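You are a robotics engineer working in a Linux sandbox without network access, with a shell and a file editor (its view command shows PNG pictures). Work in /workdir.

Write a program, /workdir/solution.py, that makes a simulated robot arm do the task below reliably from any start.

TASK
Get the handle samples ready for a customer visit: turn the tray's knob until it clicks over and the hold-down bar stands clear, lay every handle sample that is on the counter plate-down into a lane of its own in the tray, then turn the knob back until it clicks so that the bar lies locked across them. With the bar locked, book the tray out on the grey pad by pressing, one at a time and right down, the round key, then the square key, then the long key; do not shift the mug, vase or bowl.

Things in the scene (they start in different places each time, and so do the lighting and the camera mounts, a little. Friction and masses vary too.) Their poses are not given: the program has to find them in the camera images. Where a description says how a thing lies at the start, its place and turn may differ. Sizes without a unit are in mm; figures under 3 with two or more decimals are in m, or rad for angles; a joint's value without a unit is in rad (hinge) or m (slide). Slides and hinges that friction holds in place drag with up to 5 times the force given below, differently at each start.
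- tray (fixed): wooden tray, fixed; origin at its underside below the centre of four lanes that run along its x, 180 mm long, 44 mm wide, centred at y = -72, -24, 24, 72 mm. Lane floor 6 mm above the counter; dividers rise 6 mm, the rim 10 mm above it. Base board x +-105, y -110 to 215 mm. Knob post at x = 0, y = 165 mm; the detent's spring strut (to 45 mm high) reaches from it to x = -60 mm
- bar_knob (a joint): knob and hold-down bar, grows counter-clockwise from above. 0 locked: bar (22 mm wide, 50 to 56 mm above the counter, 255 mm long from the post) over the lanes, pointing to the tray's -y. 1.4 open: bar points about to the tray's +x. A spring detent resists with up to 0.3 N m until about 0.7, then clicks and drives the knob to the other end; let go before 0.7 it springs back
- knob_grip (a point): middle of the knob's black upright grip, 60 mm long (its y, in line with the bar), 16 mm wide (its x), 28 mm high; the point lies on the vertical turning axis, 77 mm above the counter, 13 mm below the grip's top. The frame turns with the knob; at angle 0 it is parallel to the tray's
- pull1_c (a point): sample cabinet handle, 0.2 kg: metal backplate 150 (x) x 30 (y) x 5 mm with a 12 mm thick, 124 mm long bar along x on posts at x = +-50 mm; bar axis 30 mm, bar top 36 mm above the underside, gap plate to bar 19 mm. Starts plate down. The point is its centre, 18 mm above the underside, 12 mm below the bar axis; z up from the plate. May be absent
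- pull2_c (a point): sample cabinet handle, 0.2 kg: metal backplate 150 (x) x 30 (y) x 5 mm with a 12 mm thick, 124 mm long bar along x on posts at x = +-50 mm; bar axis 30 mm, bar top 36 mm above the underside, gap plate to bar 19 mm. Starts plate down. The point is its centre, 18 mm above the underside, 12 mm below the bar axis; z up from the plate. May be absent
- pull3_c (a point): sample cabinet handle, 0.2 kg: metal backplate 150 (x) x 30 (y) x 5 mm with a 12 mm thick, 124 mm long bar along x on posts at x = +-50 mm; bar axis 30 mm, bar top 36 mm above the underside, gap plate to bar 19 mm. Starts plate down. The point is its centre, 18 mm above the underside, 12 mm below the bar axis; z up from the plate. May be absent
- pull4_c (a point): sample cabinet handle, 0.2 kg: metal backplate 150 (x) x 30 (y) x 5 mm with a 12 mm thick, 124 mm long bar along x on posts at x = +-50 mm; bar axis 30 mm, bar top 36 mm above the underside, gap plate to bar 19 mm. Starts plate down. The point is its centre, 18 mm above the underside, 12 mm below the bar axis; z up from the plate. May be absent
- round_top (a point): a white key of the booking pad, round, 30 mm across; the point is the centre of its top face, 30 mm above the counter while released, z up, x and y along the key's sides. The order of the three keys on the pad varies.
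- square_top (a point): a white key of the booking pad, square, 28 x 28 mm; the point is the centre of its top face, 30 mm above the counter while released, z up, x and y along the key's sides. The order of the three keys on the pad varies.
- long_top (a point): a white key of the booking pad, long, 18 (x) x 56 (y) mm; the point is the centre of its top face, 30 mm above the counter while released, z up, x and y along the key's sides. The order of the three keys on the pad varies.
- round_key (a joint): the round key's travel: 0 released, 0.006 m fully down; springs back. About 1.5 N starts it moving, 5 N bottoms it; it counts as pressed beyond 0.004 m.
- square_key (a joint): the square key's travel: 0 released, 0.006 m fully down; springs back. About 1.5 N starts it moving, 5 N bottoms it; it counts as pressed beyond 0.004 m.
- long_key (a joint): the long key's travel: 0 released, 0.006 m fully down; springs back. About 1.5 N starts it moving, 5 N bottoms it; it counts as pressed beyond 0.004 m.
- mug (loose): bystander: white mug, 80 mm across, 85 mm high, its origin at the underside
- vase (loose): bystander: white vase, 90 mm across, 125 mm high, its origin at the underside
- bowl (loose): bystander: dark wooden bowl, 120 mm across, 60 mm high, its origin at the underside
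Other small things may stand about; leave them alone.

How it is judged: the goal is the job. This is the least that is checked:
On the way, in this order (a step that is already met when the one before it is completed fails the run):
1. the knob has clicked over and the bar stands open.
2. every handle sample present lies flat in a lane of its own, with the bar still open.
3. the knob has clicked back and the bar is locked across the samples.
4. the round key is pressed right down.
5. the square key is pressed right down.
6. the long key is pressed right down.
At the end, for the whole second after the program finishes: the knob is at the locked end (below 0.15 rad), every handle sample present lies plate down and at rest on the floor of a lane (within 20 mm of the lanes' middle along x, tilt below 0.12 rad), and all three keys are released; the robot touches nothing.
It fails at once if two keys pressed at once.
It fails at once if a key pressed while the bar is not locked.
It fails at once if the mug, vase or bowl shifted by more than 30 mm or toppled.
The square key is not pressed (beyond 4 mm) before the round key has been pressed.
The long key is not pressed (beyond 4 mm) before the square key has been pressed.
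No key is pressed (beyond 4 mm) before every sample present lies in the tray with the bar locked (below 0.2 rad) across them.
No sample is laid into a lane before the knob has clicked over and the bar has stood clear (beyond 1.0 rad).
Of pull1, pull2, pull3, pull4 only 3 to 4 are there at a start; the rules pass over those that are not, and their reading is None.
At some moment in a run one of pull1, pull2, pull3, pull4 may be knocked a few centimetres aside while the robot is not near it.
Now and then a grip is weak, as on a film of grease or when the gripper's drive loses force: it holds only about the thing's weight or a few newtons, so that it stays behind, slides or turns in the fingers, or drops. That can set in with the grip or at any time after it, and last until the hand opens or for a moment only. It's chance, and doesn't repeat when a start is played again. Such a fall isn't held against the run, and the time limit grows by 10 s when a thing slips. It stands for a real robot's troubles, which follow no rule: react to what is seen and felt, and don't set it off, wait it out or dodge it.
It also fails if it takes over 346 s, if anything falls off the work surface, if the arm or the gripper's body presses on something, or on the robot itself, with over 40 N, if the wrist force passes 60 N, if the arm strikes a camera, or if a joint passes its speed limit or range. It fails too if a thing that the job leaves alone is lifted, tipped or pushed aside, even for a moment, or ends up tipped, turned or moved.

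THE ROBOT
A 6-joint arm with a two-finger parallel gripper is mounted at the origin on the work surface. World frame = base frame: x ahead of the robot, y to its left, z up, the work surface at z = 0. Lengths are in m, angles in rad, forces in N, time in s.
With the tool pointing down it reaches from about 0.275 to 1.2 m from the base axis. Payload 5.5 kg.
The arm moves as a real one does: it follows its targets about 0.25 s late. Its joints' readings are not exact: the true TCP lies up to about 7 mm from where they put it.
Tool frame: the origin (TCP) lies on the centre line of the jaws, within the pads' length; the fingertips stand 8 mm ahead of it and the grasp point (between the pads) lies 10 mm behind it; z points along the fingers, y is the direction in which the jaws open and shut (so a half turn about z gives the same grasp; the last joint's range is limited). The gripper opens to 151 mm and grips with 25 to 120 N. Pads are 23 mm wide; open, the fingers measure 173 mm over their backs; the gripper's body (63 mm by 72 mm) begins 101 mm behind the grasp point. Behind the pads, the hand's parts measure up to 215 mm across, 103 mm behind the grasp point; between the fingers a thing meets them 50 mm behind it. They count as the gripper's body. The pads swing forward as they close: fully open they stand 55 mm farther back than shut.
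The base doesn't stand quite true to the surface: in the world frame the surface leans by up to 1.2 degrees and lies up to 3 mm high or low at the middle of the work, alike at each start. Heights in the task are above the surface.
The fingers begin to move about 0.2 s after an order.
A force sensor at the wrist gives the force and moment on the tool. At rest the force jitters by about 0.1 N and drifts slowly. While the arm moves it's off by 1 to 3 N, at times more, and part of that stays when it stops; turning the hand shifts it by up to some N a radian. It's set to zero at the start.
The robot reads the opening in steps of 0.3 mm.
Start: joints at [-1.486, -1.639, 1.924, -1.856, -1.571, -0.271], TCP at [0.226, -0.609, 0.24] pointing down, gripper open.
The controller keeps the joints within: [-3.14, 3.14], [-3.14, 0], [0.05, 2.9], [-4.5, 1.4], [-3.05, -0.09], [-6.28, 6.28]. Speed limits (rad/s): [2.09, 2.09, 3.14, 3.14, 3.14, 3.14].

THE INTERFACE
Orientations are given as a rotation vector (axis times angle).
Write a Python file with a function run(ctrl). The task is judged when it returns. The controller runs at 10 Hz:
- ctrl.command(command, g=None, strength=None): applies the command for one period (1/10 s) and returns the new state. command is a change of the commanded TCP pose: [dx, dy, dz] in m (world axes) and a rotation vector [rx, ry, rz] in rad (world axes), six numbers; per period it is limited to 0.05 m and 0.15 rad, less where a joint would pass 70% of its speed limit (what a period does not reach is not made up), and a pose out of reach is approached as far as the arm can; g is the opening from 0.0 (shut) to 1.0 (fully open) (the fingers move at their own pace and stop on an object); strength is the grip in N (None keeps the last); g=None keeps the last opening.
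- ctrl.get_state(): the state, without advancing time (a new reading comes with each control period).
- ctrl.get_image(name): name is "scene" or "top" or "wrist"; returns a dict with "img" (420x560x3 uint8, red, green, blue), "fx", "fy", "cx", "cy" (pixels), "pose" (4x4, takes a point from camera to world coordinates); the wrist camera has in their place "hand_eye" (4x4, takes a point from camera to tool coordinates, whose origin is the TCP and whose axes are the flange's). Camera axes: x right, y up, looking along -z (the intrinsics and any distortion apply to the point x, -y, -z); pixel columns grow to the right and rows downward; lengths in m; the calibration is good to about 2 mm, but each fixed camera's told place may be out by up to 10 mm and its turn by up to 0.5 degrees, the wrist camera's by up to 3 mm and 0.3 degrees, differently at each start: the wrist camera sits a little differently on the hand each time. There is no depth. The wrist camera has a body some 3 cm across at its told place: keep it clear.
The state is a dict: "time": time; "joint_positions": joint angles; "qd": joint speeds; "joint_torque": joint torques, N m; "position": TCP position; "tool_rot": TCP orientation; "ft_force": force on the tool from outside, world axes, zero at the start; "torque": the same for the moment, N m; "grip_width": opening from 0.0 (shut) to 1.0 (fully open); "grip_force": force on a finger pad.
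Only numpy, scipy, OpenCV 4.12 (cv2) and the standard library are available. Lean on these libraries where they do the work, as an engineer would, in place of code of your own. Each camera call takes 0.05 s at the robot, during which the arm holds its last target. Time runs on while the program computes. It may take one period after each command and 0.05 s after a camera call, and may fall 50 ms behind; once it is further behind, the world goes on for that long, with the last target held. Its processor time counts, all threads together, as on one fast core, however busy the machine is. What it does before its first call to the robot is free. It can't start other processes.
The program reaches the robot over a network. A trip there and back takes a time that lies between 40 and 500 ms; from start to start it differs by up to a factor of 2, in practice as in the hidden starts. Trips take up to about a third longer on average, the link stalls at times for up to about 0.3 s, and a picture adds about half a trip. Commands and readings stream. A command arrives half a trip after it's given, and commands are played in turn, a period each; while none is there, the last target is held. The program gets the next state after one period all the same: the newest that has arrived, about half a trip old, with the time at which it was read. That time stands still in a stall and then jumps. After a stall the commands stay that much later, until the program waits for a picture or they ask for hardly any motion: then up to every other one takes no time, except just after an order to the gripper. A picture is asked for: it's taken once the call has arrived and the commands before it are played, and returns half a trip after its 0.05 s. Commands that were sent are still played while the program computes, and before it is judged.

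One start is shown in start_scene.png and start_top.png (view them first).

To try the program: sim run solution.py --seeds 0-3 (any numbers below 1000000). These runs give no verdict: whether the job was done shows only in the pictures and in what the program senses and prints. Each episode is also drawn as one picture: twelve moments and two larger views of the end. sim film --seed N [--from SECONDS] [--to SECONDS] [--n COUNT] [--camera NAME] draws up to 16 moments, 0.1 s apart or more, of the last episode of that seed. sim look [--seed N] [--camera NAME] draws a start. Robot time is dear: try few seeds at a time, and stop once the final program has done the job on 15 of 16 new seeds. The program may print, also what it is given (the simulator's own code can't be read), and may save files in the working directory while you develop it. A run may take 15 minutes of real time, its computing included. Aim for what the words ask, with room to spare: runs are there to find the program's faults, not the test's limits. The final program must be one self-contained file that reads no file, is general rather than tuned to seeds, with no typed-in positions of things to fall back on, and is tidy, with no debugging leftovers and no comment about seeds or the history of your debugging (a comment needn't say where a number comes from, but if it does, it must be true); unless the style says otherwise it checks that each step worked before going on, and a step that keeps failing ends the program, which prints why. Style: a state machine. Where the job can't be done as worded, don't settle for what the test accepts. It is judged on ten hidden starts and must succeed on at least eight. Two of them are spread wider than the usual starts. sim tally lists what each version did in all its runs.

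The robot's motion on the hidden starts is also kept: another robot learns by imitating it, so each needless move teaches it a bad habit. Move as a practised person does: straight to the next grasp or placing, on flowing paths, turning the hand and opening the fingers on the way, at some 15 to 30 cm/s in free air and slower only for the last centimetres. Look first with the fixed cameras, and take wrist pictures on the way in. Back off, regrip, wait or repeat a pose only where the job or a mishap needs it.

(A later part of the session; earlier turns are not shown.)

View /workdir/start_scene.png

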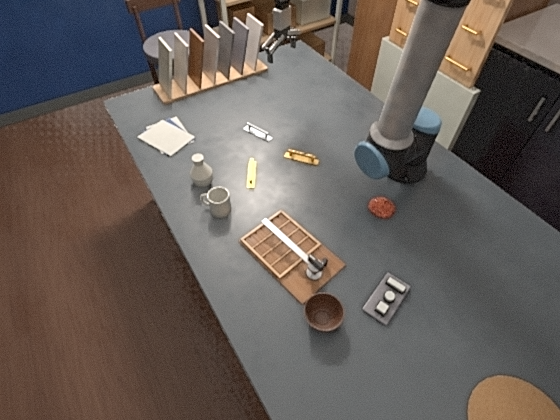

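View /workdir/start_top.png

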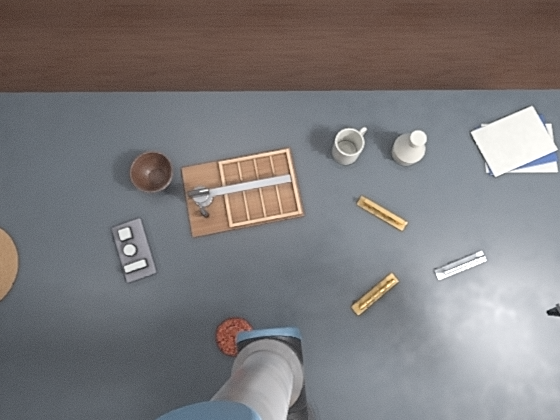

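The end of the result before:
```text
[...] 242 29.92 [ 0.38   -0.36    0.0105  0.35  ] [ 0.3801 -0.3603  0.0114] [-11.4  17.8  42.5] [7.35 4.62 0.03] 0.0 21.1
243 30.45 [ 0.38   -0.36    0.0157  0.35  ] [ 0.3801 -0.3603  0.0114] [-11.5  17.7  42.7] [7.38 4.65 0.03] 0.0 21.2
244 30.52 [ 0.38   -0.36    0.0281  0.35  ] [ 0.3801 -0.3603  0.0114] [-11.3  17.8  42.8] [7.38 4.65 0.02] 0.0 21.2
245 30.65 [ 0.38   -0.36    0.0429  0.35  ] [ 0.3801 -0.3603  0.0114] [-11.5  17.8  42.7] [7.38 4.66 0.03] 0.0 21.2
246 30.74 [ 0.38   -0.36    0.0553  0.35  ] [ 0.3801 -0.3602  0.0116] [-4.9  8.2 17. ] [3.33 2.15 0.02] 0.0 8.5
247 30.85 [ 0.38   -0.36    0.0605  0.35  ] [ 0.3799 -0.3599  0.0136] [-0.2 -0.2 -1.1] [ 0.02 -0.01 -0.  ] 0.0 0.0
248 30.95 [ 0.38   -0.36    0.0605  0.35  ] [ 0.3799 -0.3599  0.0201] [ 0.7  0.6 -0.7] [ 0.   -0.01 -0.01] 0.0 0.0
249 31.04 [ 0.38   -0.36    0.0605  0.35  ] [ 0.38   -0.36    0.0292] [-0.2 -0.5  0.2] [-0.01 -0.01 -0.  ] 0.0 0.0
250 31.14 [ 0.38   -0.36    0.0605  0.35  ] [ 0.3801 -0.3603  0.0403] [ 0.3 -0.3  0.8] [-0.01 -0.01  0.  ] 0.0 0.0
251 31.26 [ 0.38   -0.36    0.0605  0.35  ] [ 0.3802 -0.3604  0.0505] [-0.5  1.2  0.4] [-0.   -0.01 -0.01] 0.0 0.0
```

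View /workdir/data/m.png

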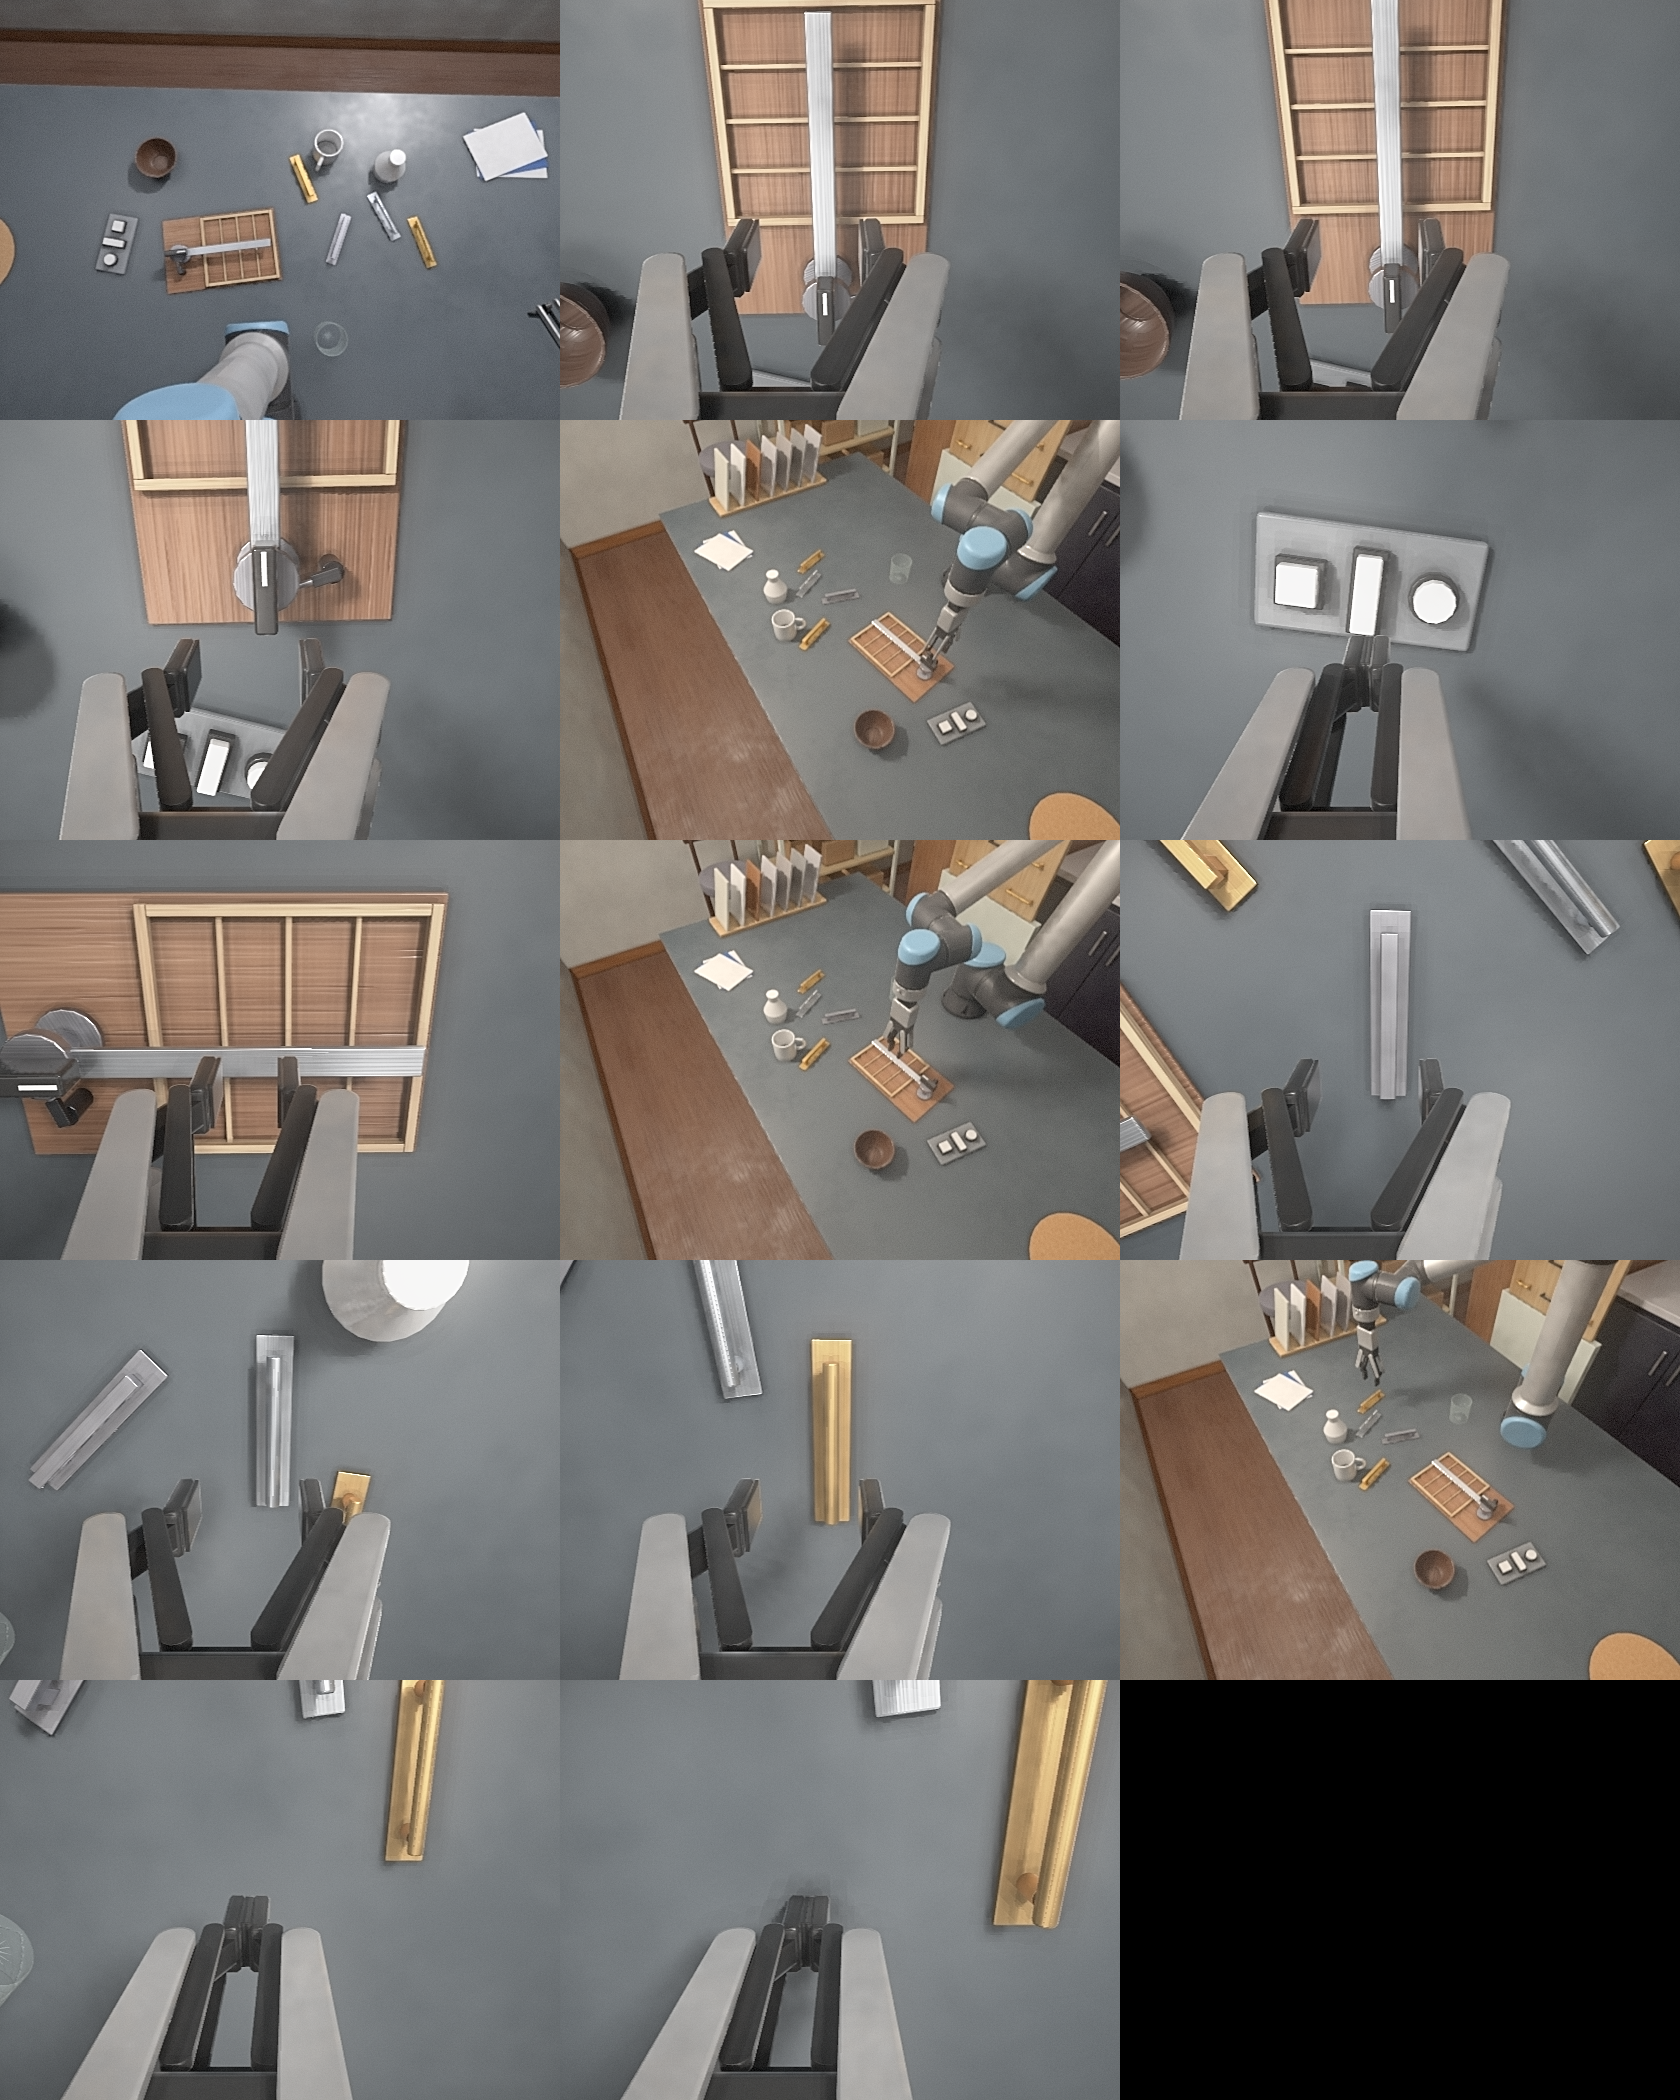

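```bash
cd /workdir; python3 - <<'E'
import pickle,cv2,numpy as np
D=[pickle.load(open(f'data/start{i:02d}.pkl','rb')) for i in range(24)]
def proj(c,P):
    T=c['hand_eye']; q=(P-T[:3,3])@T[:3,:3]
    return np.c_[c['fx']*q[:,0]/-q[:,2]+c['cx'],-c['fy']*q[:,1]/-q[:,2]+c['cy']]
P=np.array([[x,s*y,z] for x in(.0115,-.0115) for s in(1,-1) for y in (.0755,.0865) for z in(-.047,)])
print(proj(D[0]['wrist'],P))
out=[]
for i in (0,1,2,3,5,8):
    c=D[i]['wrist']; im=c['img'][230:420,:,::-1]
    im=(255*(im/255.)**.6).astype('uint8')
    im=cv2.resize(im,None,fx=3,fy=3,interpolation=cv2.INTER_CUBIC)
    for u,v in proj(c,P): cv2.circle(im,(int(u*3+1),int((v-230)*3+1)),2,(0,0,255),-1)
    out.append(im[:330])
cv2.imwrite('data/m.png',np.vstack(out))
L,P=pickle.load(open('data/p1.pkl','rb'))
f=lambda i,a,b,c,d:cv2.resize(P[i]['img'][a:b,c:d,::-1],None,fx=3,fy=3,interpolation=cv2.INTER_CUBIC)
cv2.imwrite('data/m2.png',np.vstack([np.hstack([f(1,0,330,120,400),f(3,0,330,120,400)]),np.hstack([f(5,50,300,110,390),f(8,50,300,130,410)])]))
E
```

View /workdir/data/m.png

View /workdir/data/m2.png

```text
[[416.98154047 258.88707076]
 [442.73423696 258.88693717]
 [ 63.41952539 258.88890476]
 [ 37.65987481 258.88903839]
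 [411.24472273 304.92037288]
 [435.91197538 304.91984078]
 [ 72.5868301  304.92767819]
 [ 47.91319729 304.92821044]]
```

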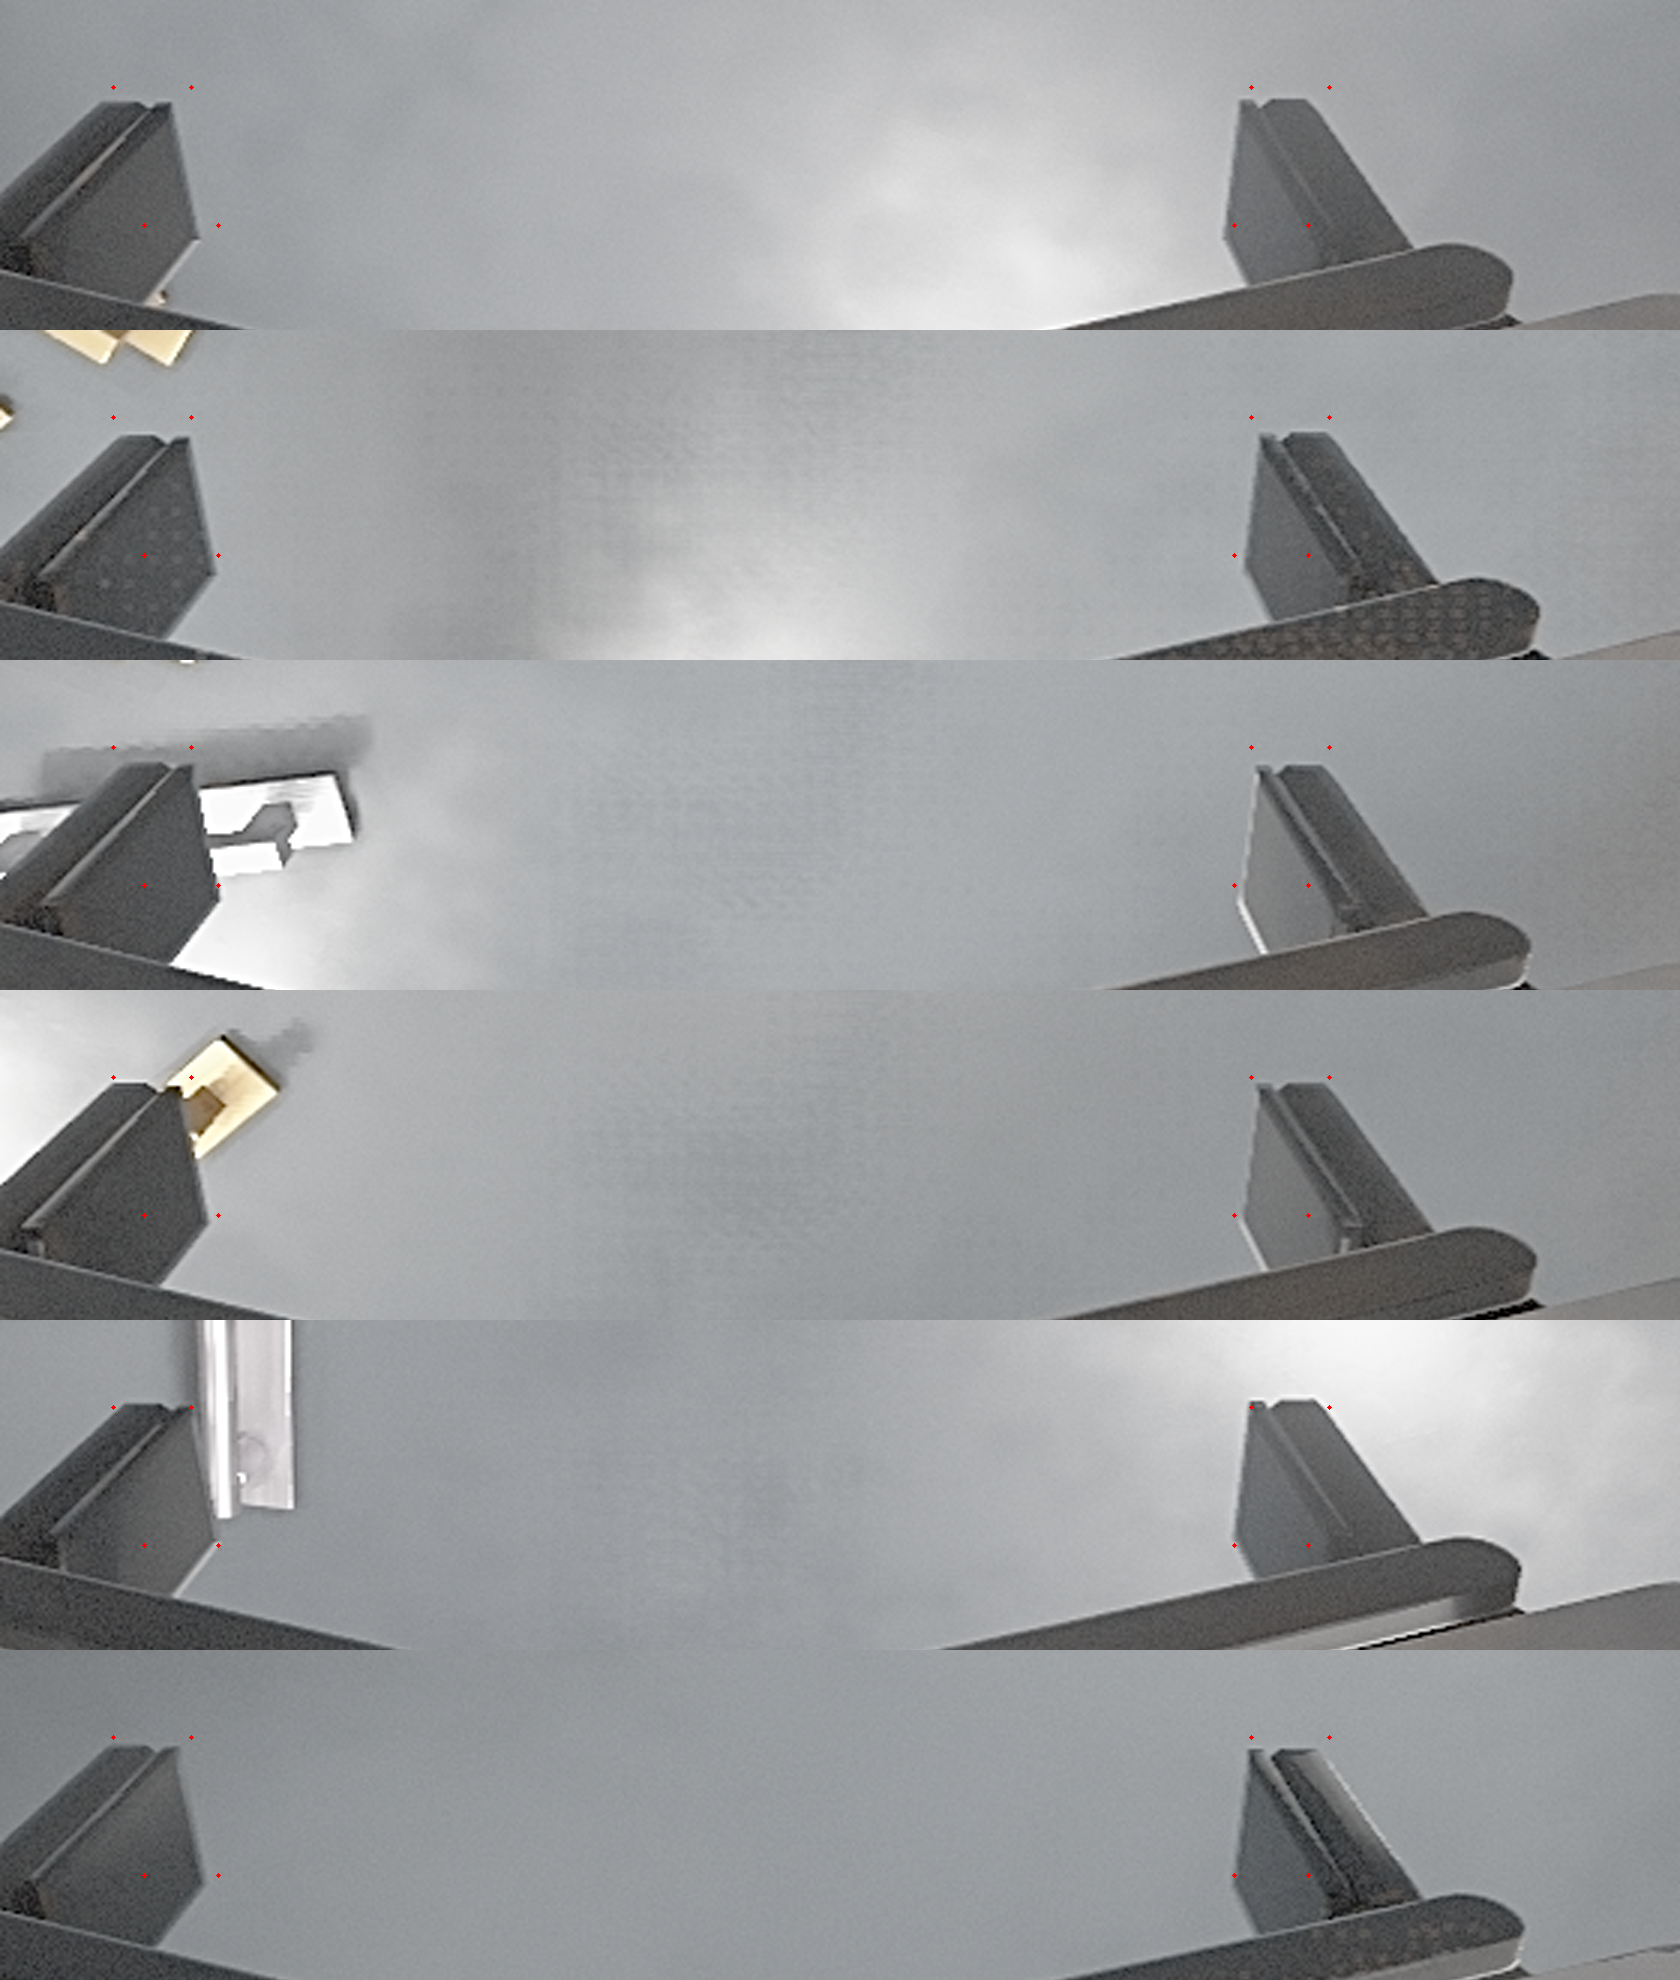

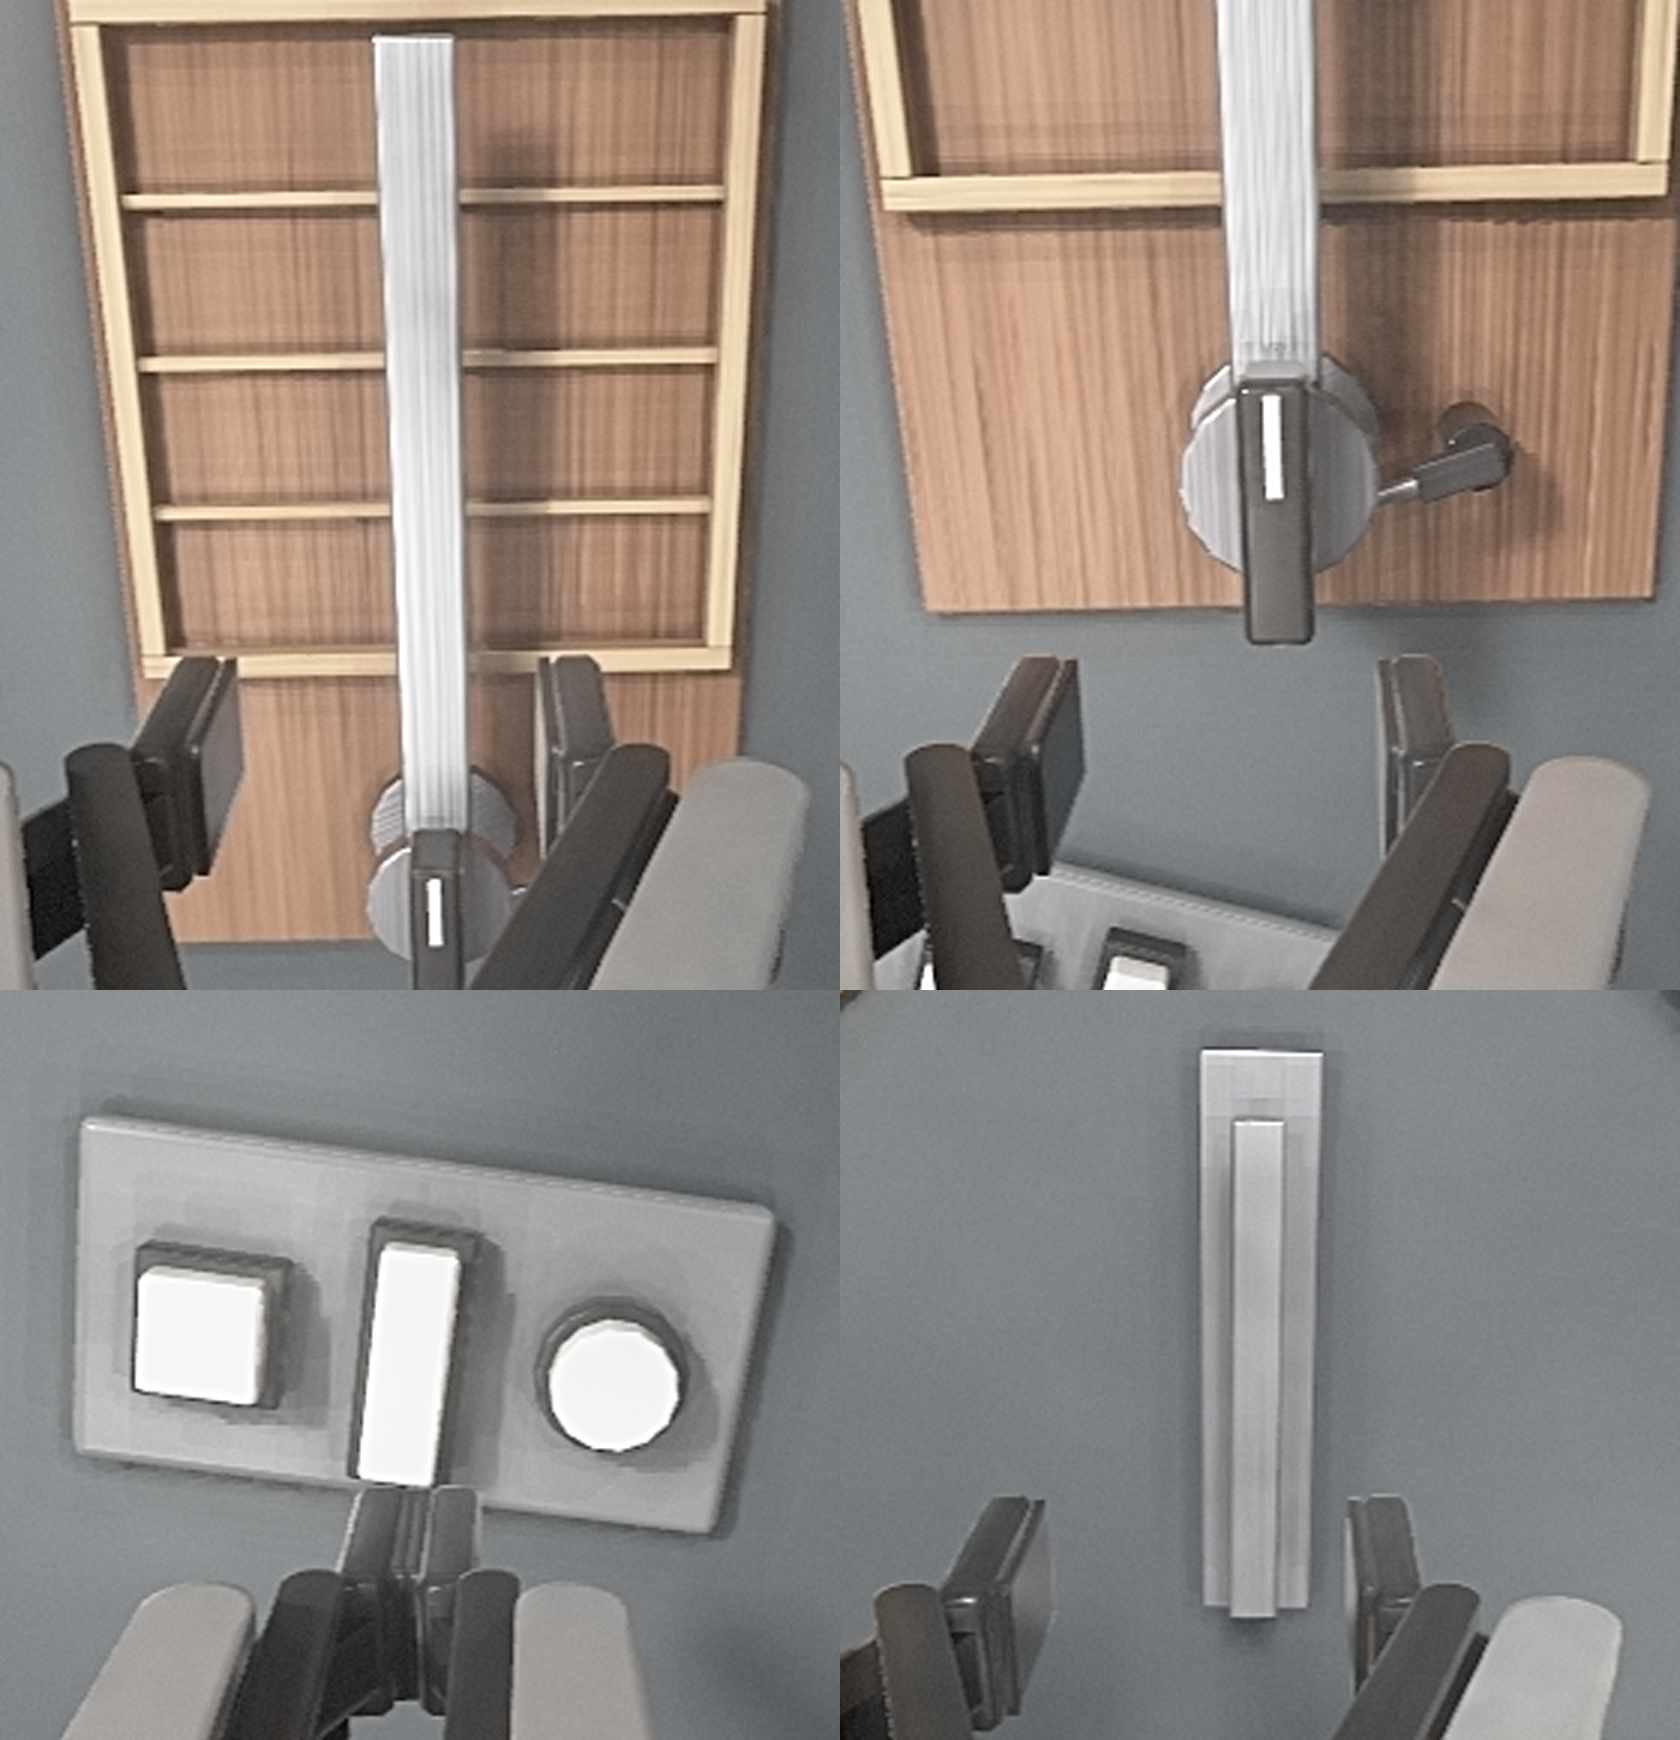

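```bash
cd /workdir; cat > vis.py <<'E'
import cv2
import numpy as np
from scipy.optimize import least_squares
from scipy.spatial.transform import Rotation

cv2.setNumThreads(1)
MM = 1e-3


# ------------------------------------------------------------------ geometry

def frame(position=(0, 0, 0), rotvec=(0, 0, 0)):
    pose = np.eye(4)
    pose[:3, :3] = cv2.Rodrigues(np.array(rotvec, float))[0]
    pose[:3, 3] = position
    return pose


def flat(x, y, z, yaw):
    return frame((x, y, z), (0, 0, yaw))


def apply(pose, points):
    return np.asarray(points) @ pose[:3, :3].T + pose[:3, 3]


def yaw_of(pose):
    return np.arctan2(pose[1, 0], pose[0, 0])


def wrap(angle, period=2 * np.pi):
    return (angle + period / 2) % period - period / 2


def line(a, b, pieces=1):
    """A straight edge, given in mm, as short pieces; the material lies to its left."""
    points = np.linspace(a, b, pieces + 1) * MM
    return np.stack([points[:-1], points[1:]], axis=1)


def outline(x0, x1, y0, y1, z, piece):
    """The top edges of a box, counter-clockwise and stopping just short of the corners."""
    corners = np.array([(x0, y0, z), (x1, y0, z), (x1, y1, z), (x0, y1, z)], float)
    sides = []
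    for a, b in zip(corners, np.roll(corners, -1, axis=0)):
        length = np.linalg.norm(b - a)
        inset = (b - a) / length * 2
        sides.append(line(a + inset, b - inset, max(1, round(length / piece))))
    return np.concatenate(sides)


def rails(x, y0, y1, z, pieces):
    """The two long top edges of a strip that runs from -x to x."""
    return np.concatenate([line((-x, y0, z), (x, y0, z), pieces), line((x, y1, z), (-x, y1, z), pieces)])


TRAY_EDGES = np.concatenate([outline(-105, 105, -110, 215, 6, 20), outline(-98, 98, -102, 102, 16, 20)]
                            + [rails(86, y - 2, y + 2, 12, 8) for y in (-48, 0, 48)])
PLATE_EDGES = outline(-75, 75, -15, 15, 5, 12)
HANDLE_EDGES = np.concatenate([PLATE_EDGES, rails(60, -6, 6, 33, 8)])


class View:
    """A picture with its camera model."""

    def __init__(self, shot, pose):
        self.img = shot["img"].astype(np.float32)
        self.focal = np.array([shot["fx"], -shot["fy"]])
        self.centre = np.array([shot["cx"], shot["cy"]])
        self.pose = pose
        self.clear = np.ones(self.img.shape[:2], np.float32)
        self.k = 0

    def project(self, points):
        local = (points - self.pose[:3, 3]) @ self.pose[:3, :3]
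        n = local[..., :2] / -local[..., 2:]
        return n * (1 + self.k * (n * n).sum(-1, keepdims=True)) * self.focal + self.centre

    def sample(self, image, pixels):
        grid = pixels.reshape(len(pixels), -1, 2).astype(np.float32)
        values = cv2.remap(image, grid, None, cv2.INTER_LINEAR)
        return values.reshape(pixels.shape[:-1] + image.shape[2:])

    def find_edges(self, edges, reach):
        ends = self.project(edges)
        along = ends[:, 1] - ends[:, 0]
        normal = along[:, ::-1] * (1, -1) / np.linalg.norm(along, axis=1, keepdims=True)
        steps = np.arange(-reach - 1, reach + 1.25, 0.5)
        spine = ends[:, :1] + along[:, None] * np.linspace(0.05, 0.95, 7)[:, None]
        grid = spine[:, :, None] + normal[:, None, None] * steps[:, None]
        seen = self.sample(self.clear, grid).min(axis=(1, 2)) > 0.99
        profile = self.sample(self.img, grid).mean(axis=1)
        slope = np.linalg.norm(profile[:, 2:] - profile[:, :-2], axis=2)
        left, mid, right = slope[:, :-2], slope[:, 1:-1], slope[:, 2:]
        steps = steps[2:-2]
        merit = mid * (mid >= left) * (mid >= right) * np.exp(-(steps / reach) ** 2)
        best = np.arange(len(edges)), merit.argmax(axis=1)
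        bend = np.maximum(2 * mid[best] - left[best] - right[best], 1e-6)
        offset = steps[best[1]] + np.clip(0.25 * (right[best] - left[best]) / bend, -0.25, 0.25)
        found = seen & (merit[best] > 0) & (mid[best] > 6)
        return ends.mean(axis=1) + normal * offset[:, None], normal, seen, found


def occluding(view, edges, pose, slack):
    eye = apply(np.linalg.inv(pose), view.pose[:3, 3]) - edges.mean(axis=1)
    outward = np.cross(edges[:, 1] - edges[:, 0], (0, 0, 1))
    outward /= np.linalg.norm(outward, axis=1, keepdims=True)
    return edges[(outward * eye).sum(axis=1) < slack * eye[:, 2]]


def fit(view, edges, guess, spread, reaches):
    middles, spread = edges.mean(axis=1), np.array(spread)
    x = np.zeros(6)

    def pose_at(x):
        return guess @ frame(x[:3] * spread[:3], x[3:] * spread[3:])

    for reach in reaches:
        points, normal, seen, found = view.find_edges(apply(pose_at(x), edges), reach)

        def misses(x):
            return ((view.project(apply(pose_at(x), middles)) - points) * normal).sum(axis=1)

        def residuals(x):
            miss = misses(x)[found] / (0.15 * reach)
            return np.r_[np.sign(miss) * np.sqrt(np.log1p(miss ** 2)), x]

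        x = least_squares(residuals, x, method="lm", max_nfev=50, xtol=1e-3, ftol=1e-3).x
    fit.last = misses(x), found, seen
    support = (found & (np.abs(misses(x)) < 0.8)).sum() / max(seen.sum(), len(edges) / 3)
    return pose_at(x), support
E
cat > dev.py <<'E'
import pickle,cv2,numpy as np
from vis import *
np.set_printoptions(precision=4,suppress=True,linewidth=200)
def wview(p):
    s=p['state']; return View(p,frame(s['position'],s['tool_rot'])@p['hand_eye'])
def draw(v,items,z=2):
    im=cv2.resize(v.img[...,::-1].astype('uint8'),None,fx=z,fy=z,interpolation=cv2.INTER_CUBIC)
    for e,T in items:
        for a,b in (v.project(apply(T,e))+.5)*z-.5: cv2.line(im,tuple((a*16).astype(int)),tuple(((a+.6*(b-a))*16).astype(int)),(0,0,255),1,cv2.LINE_AA,4)
    return im
def pr(T): return np.r_[T[:3,3]*1e3,np.degrees([T[0,2],T[1,2],yaw_of(T)])].round(2)
E
python3 - <<'E'
from dev import *
import time
L,P=pickle.load(open('data/p1.pkl','rb'))
out=[]
for k in (0,-.03,.03,-.06,.06):
  for i in (2,3,6):
    v=wview(P[i]); v.k=k; T=flat(.458,.102,0,.14)
    t=time.time()
    T,s=fit(v,TRAY_EDGES[:52],T,[.02,.02,.005,.01,.01,.05],(20,14,8,5))
    E=occluding(v,TRAY_EDGES,T,.05)
    T,s=fit(v,E,T,[.02,.02,.01,.02,.02,.05],(4,3,2,2))
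    m,f,se=fit.last
    print(k,i,pr(T),round(s,2),np.median(abs(m[f])).round(3),round(time.time()-t,3))
    if k==0: out.append(draw(v,[(E,T)]))
cv2.imwrite('data/m.png',np.vstack([out[0],out[2]]))
E
```

View /workdir/data/m.png

```text
0 2 [459.34  95.94  -9.35   1.07  -1.57   8.51] 0.55 0.324 0.027
0 3 [458.57  89.55  12.43  -1.1    1.94   7.97] 0.93 0.148 0.021
0 6 [450.32  90.68  -3.47   0.1   -0.9    7.9 ] 0.57 0.326 0.022
-0.03 2 [459.47  95.33  -7.7    1.24  -1.49   8.62] 0.54 0.35 0.034
-0.03 3 [458.62  88.98  14.69  -1.14   2.11   7.94] 1.0 0.163 0.019
-0.03 6 [451.59  90.85  -1.69   0.47  -1.2    7.73] 0.52 0.409 0.022
0.03 2 [459.16  96.67 -11.43   0.5   -1.77   8.22] 0.64 0.288 0.026
0.03 3 [458.57  90.13  10.22  -0.95   1.79   8.01] 0.88 0.187 0.018
0.03 6 [455.49  94.11   4.06   0.46  -1.12   7.79] 0.41 0.516 0.028
-0.06 2 [460.68  95.68  -8.76   2.29  -1.81   8.97] 0.5 0.466 0.026
-0.06 3 [458.67  88.43  17.13  -1.23   2.36   7.92] 1.0 0.12 0.02
-0.06 6 [452.37  90.31   0.11   0.32  -2.06   7.3 ] 0.47 0.488 0.025
0.06 2 [459.06  97.15 -13.     0.43  -1.98   8.13] 0.62 0.265 0.029
0.06 3 [458.67  90.7    8.    -0.73   1.63   8.09] 0.85 0.191 0.02
0.06 6 [454.88  92.11   1.36   1.09  -1.2    7.79] 0.45 0.475 0.026
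```

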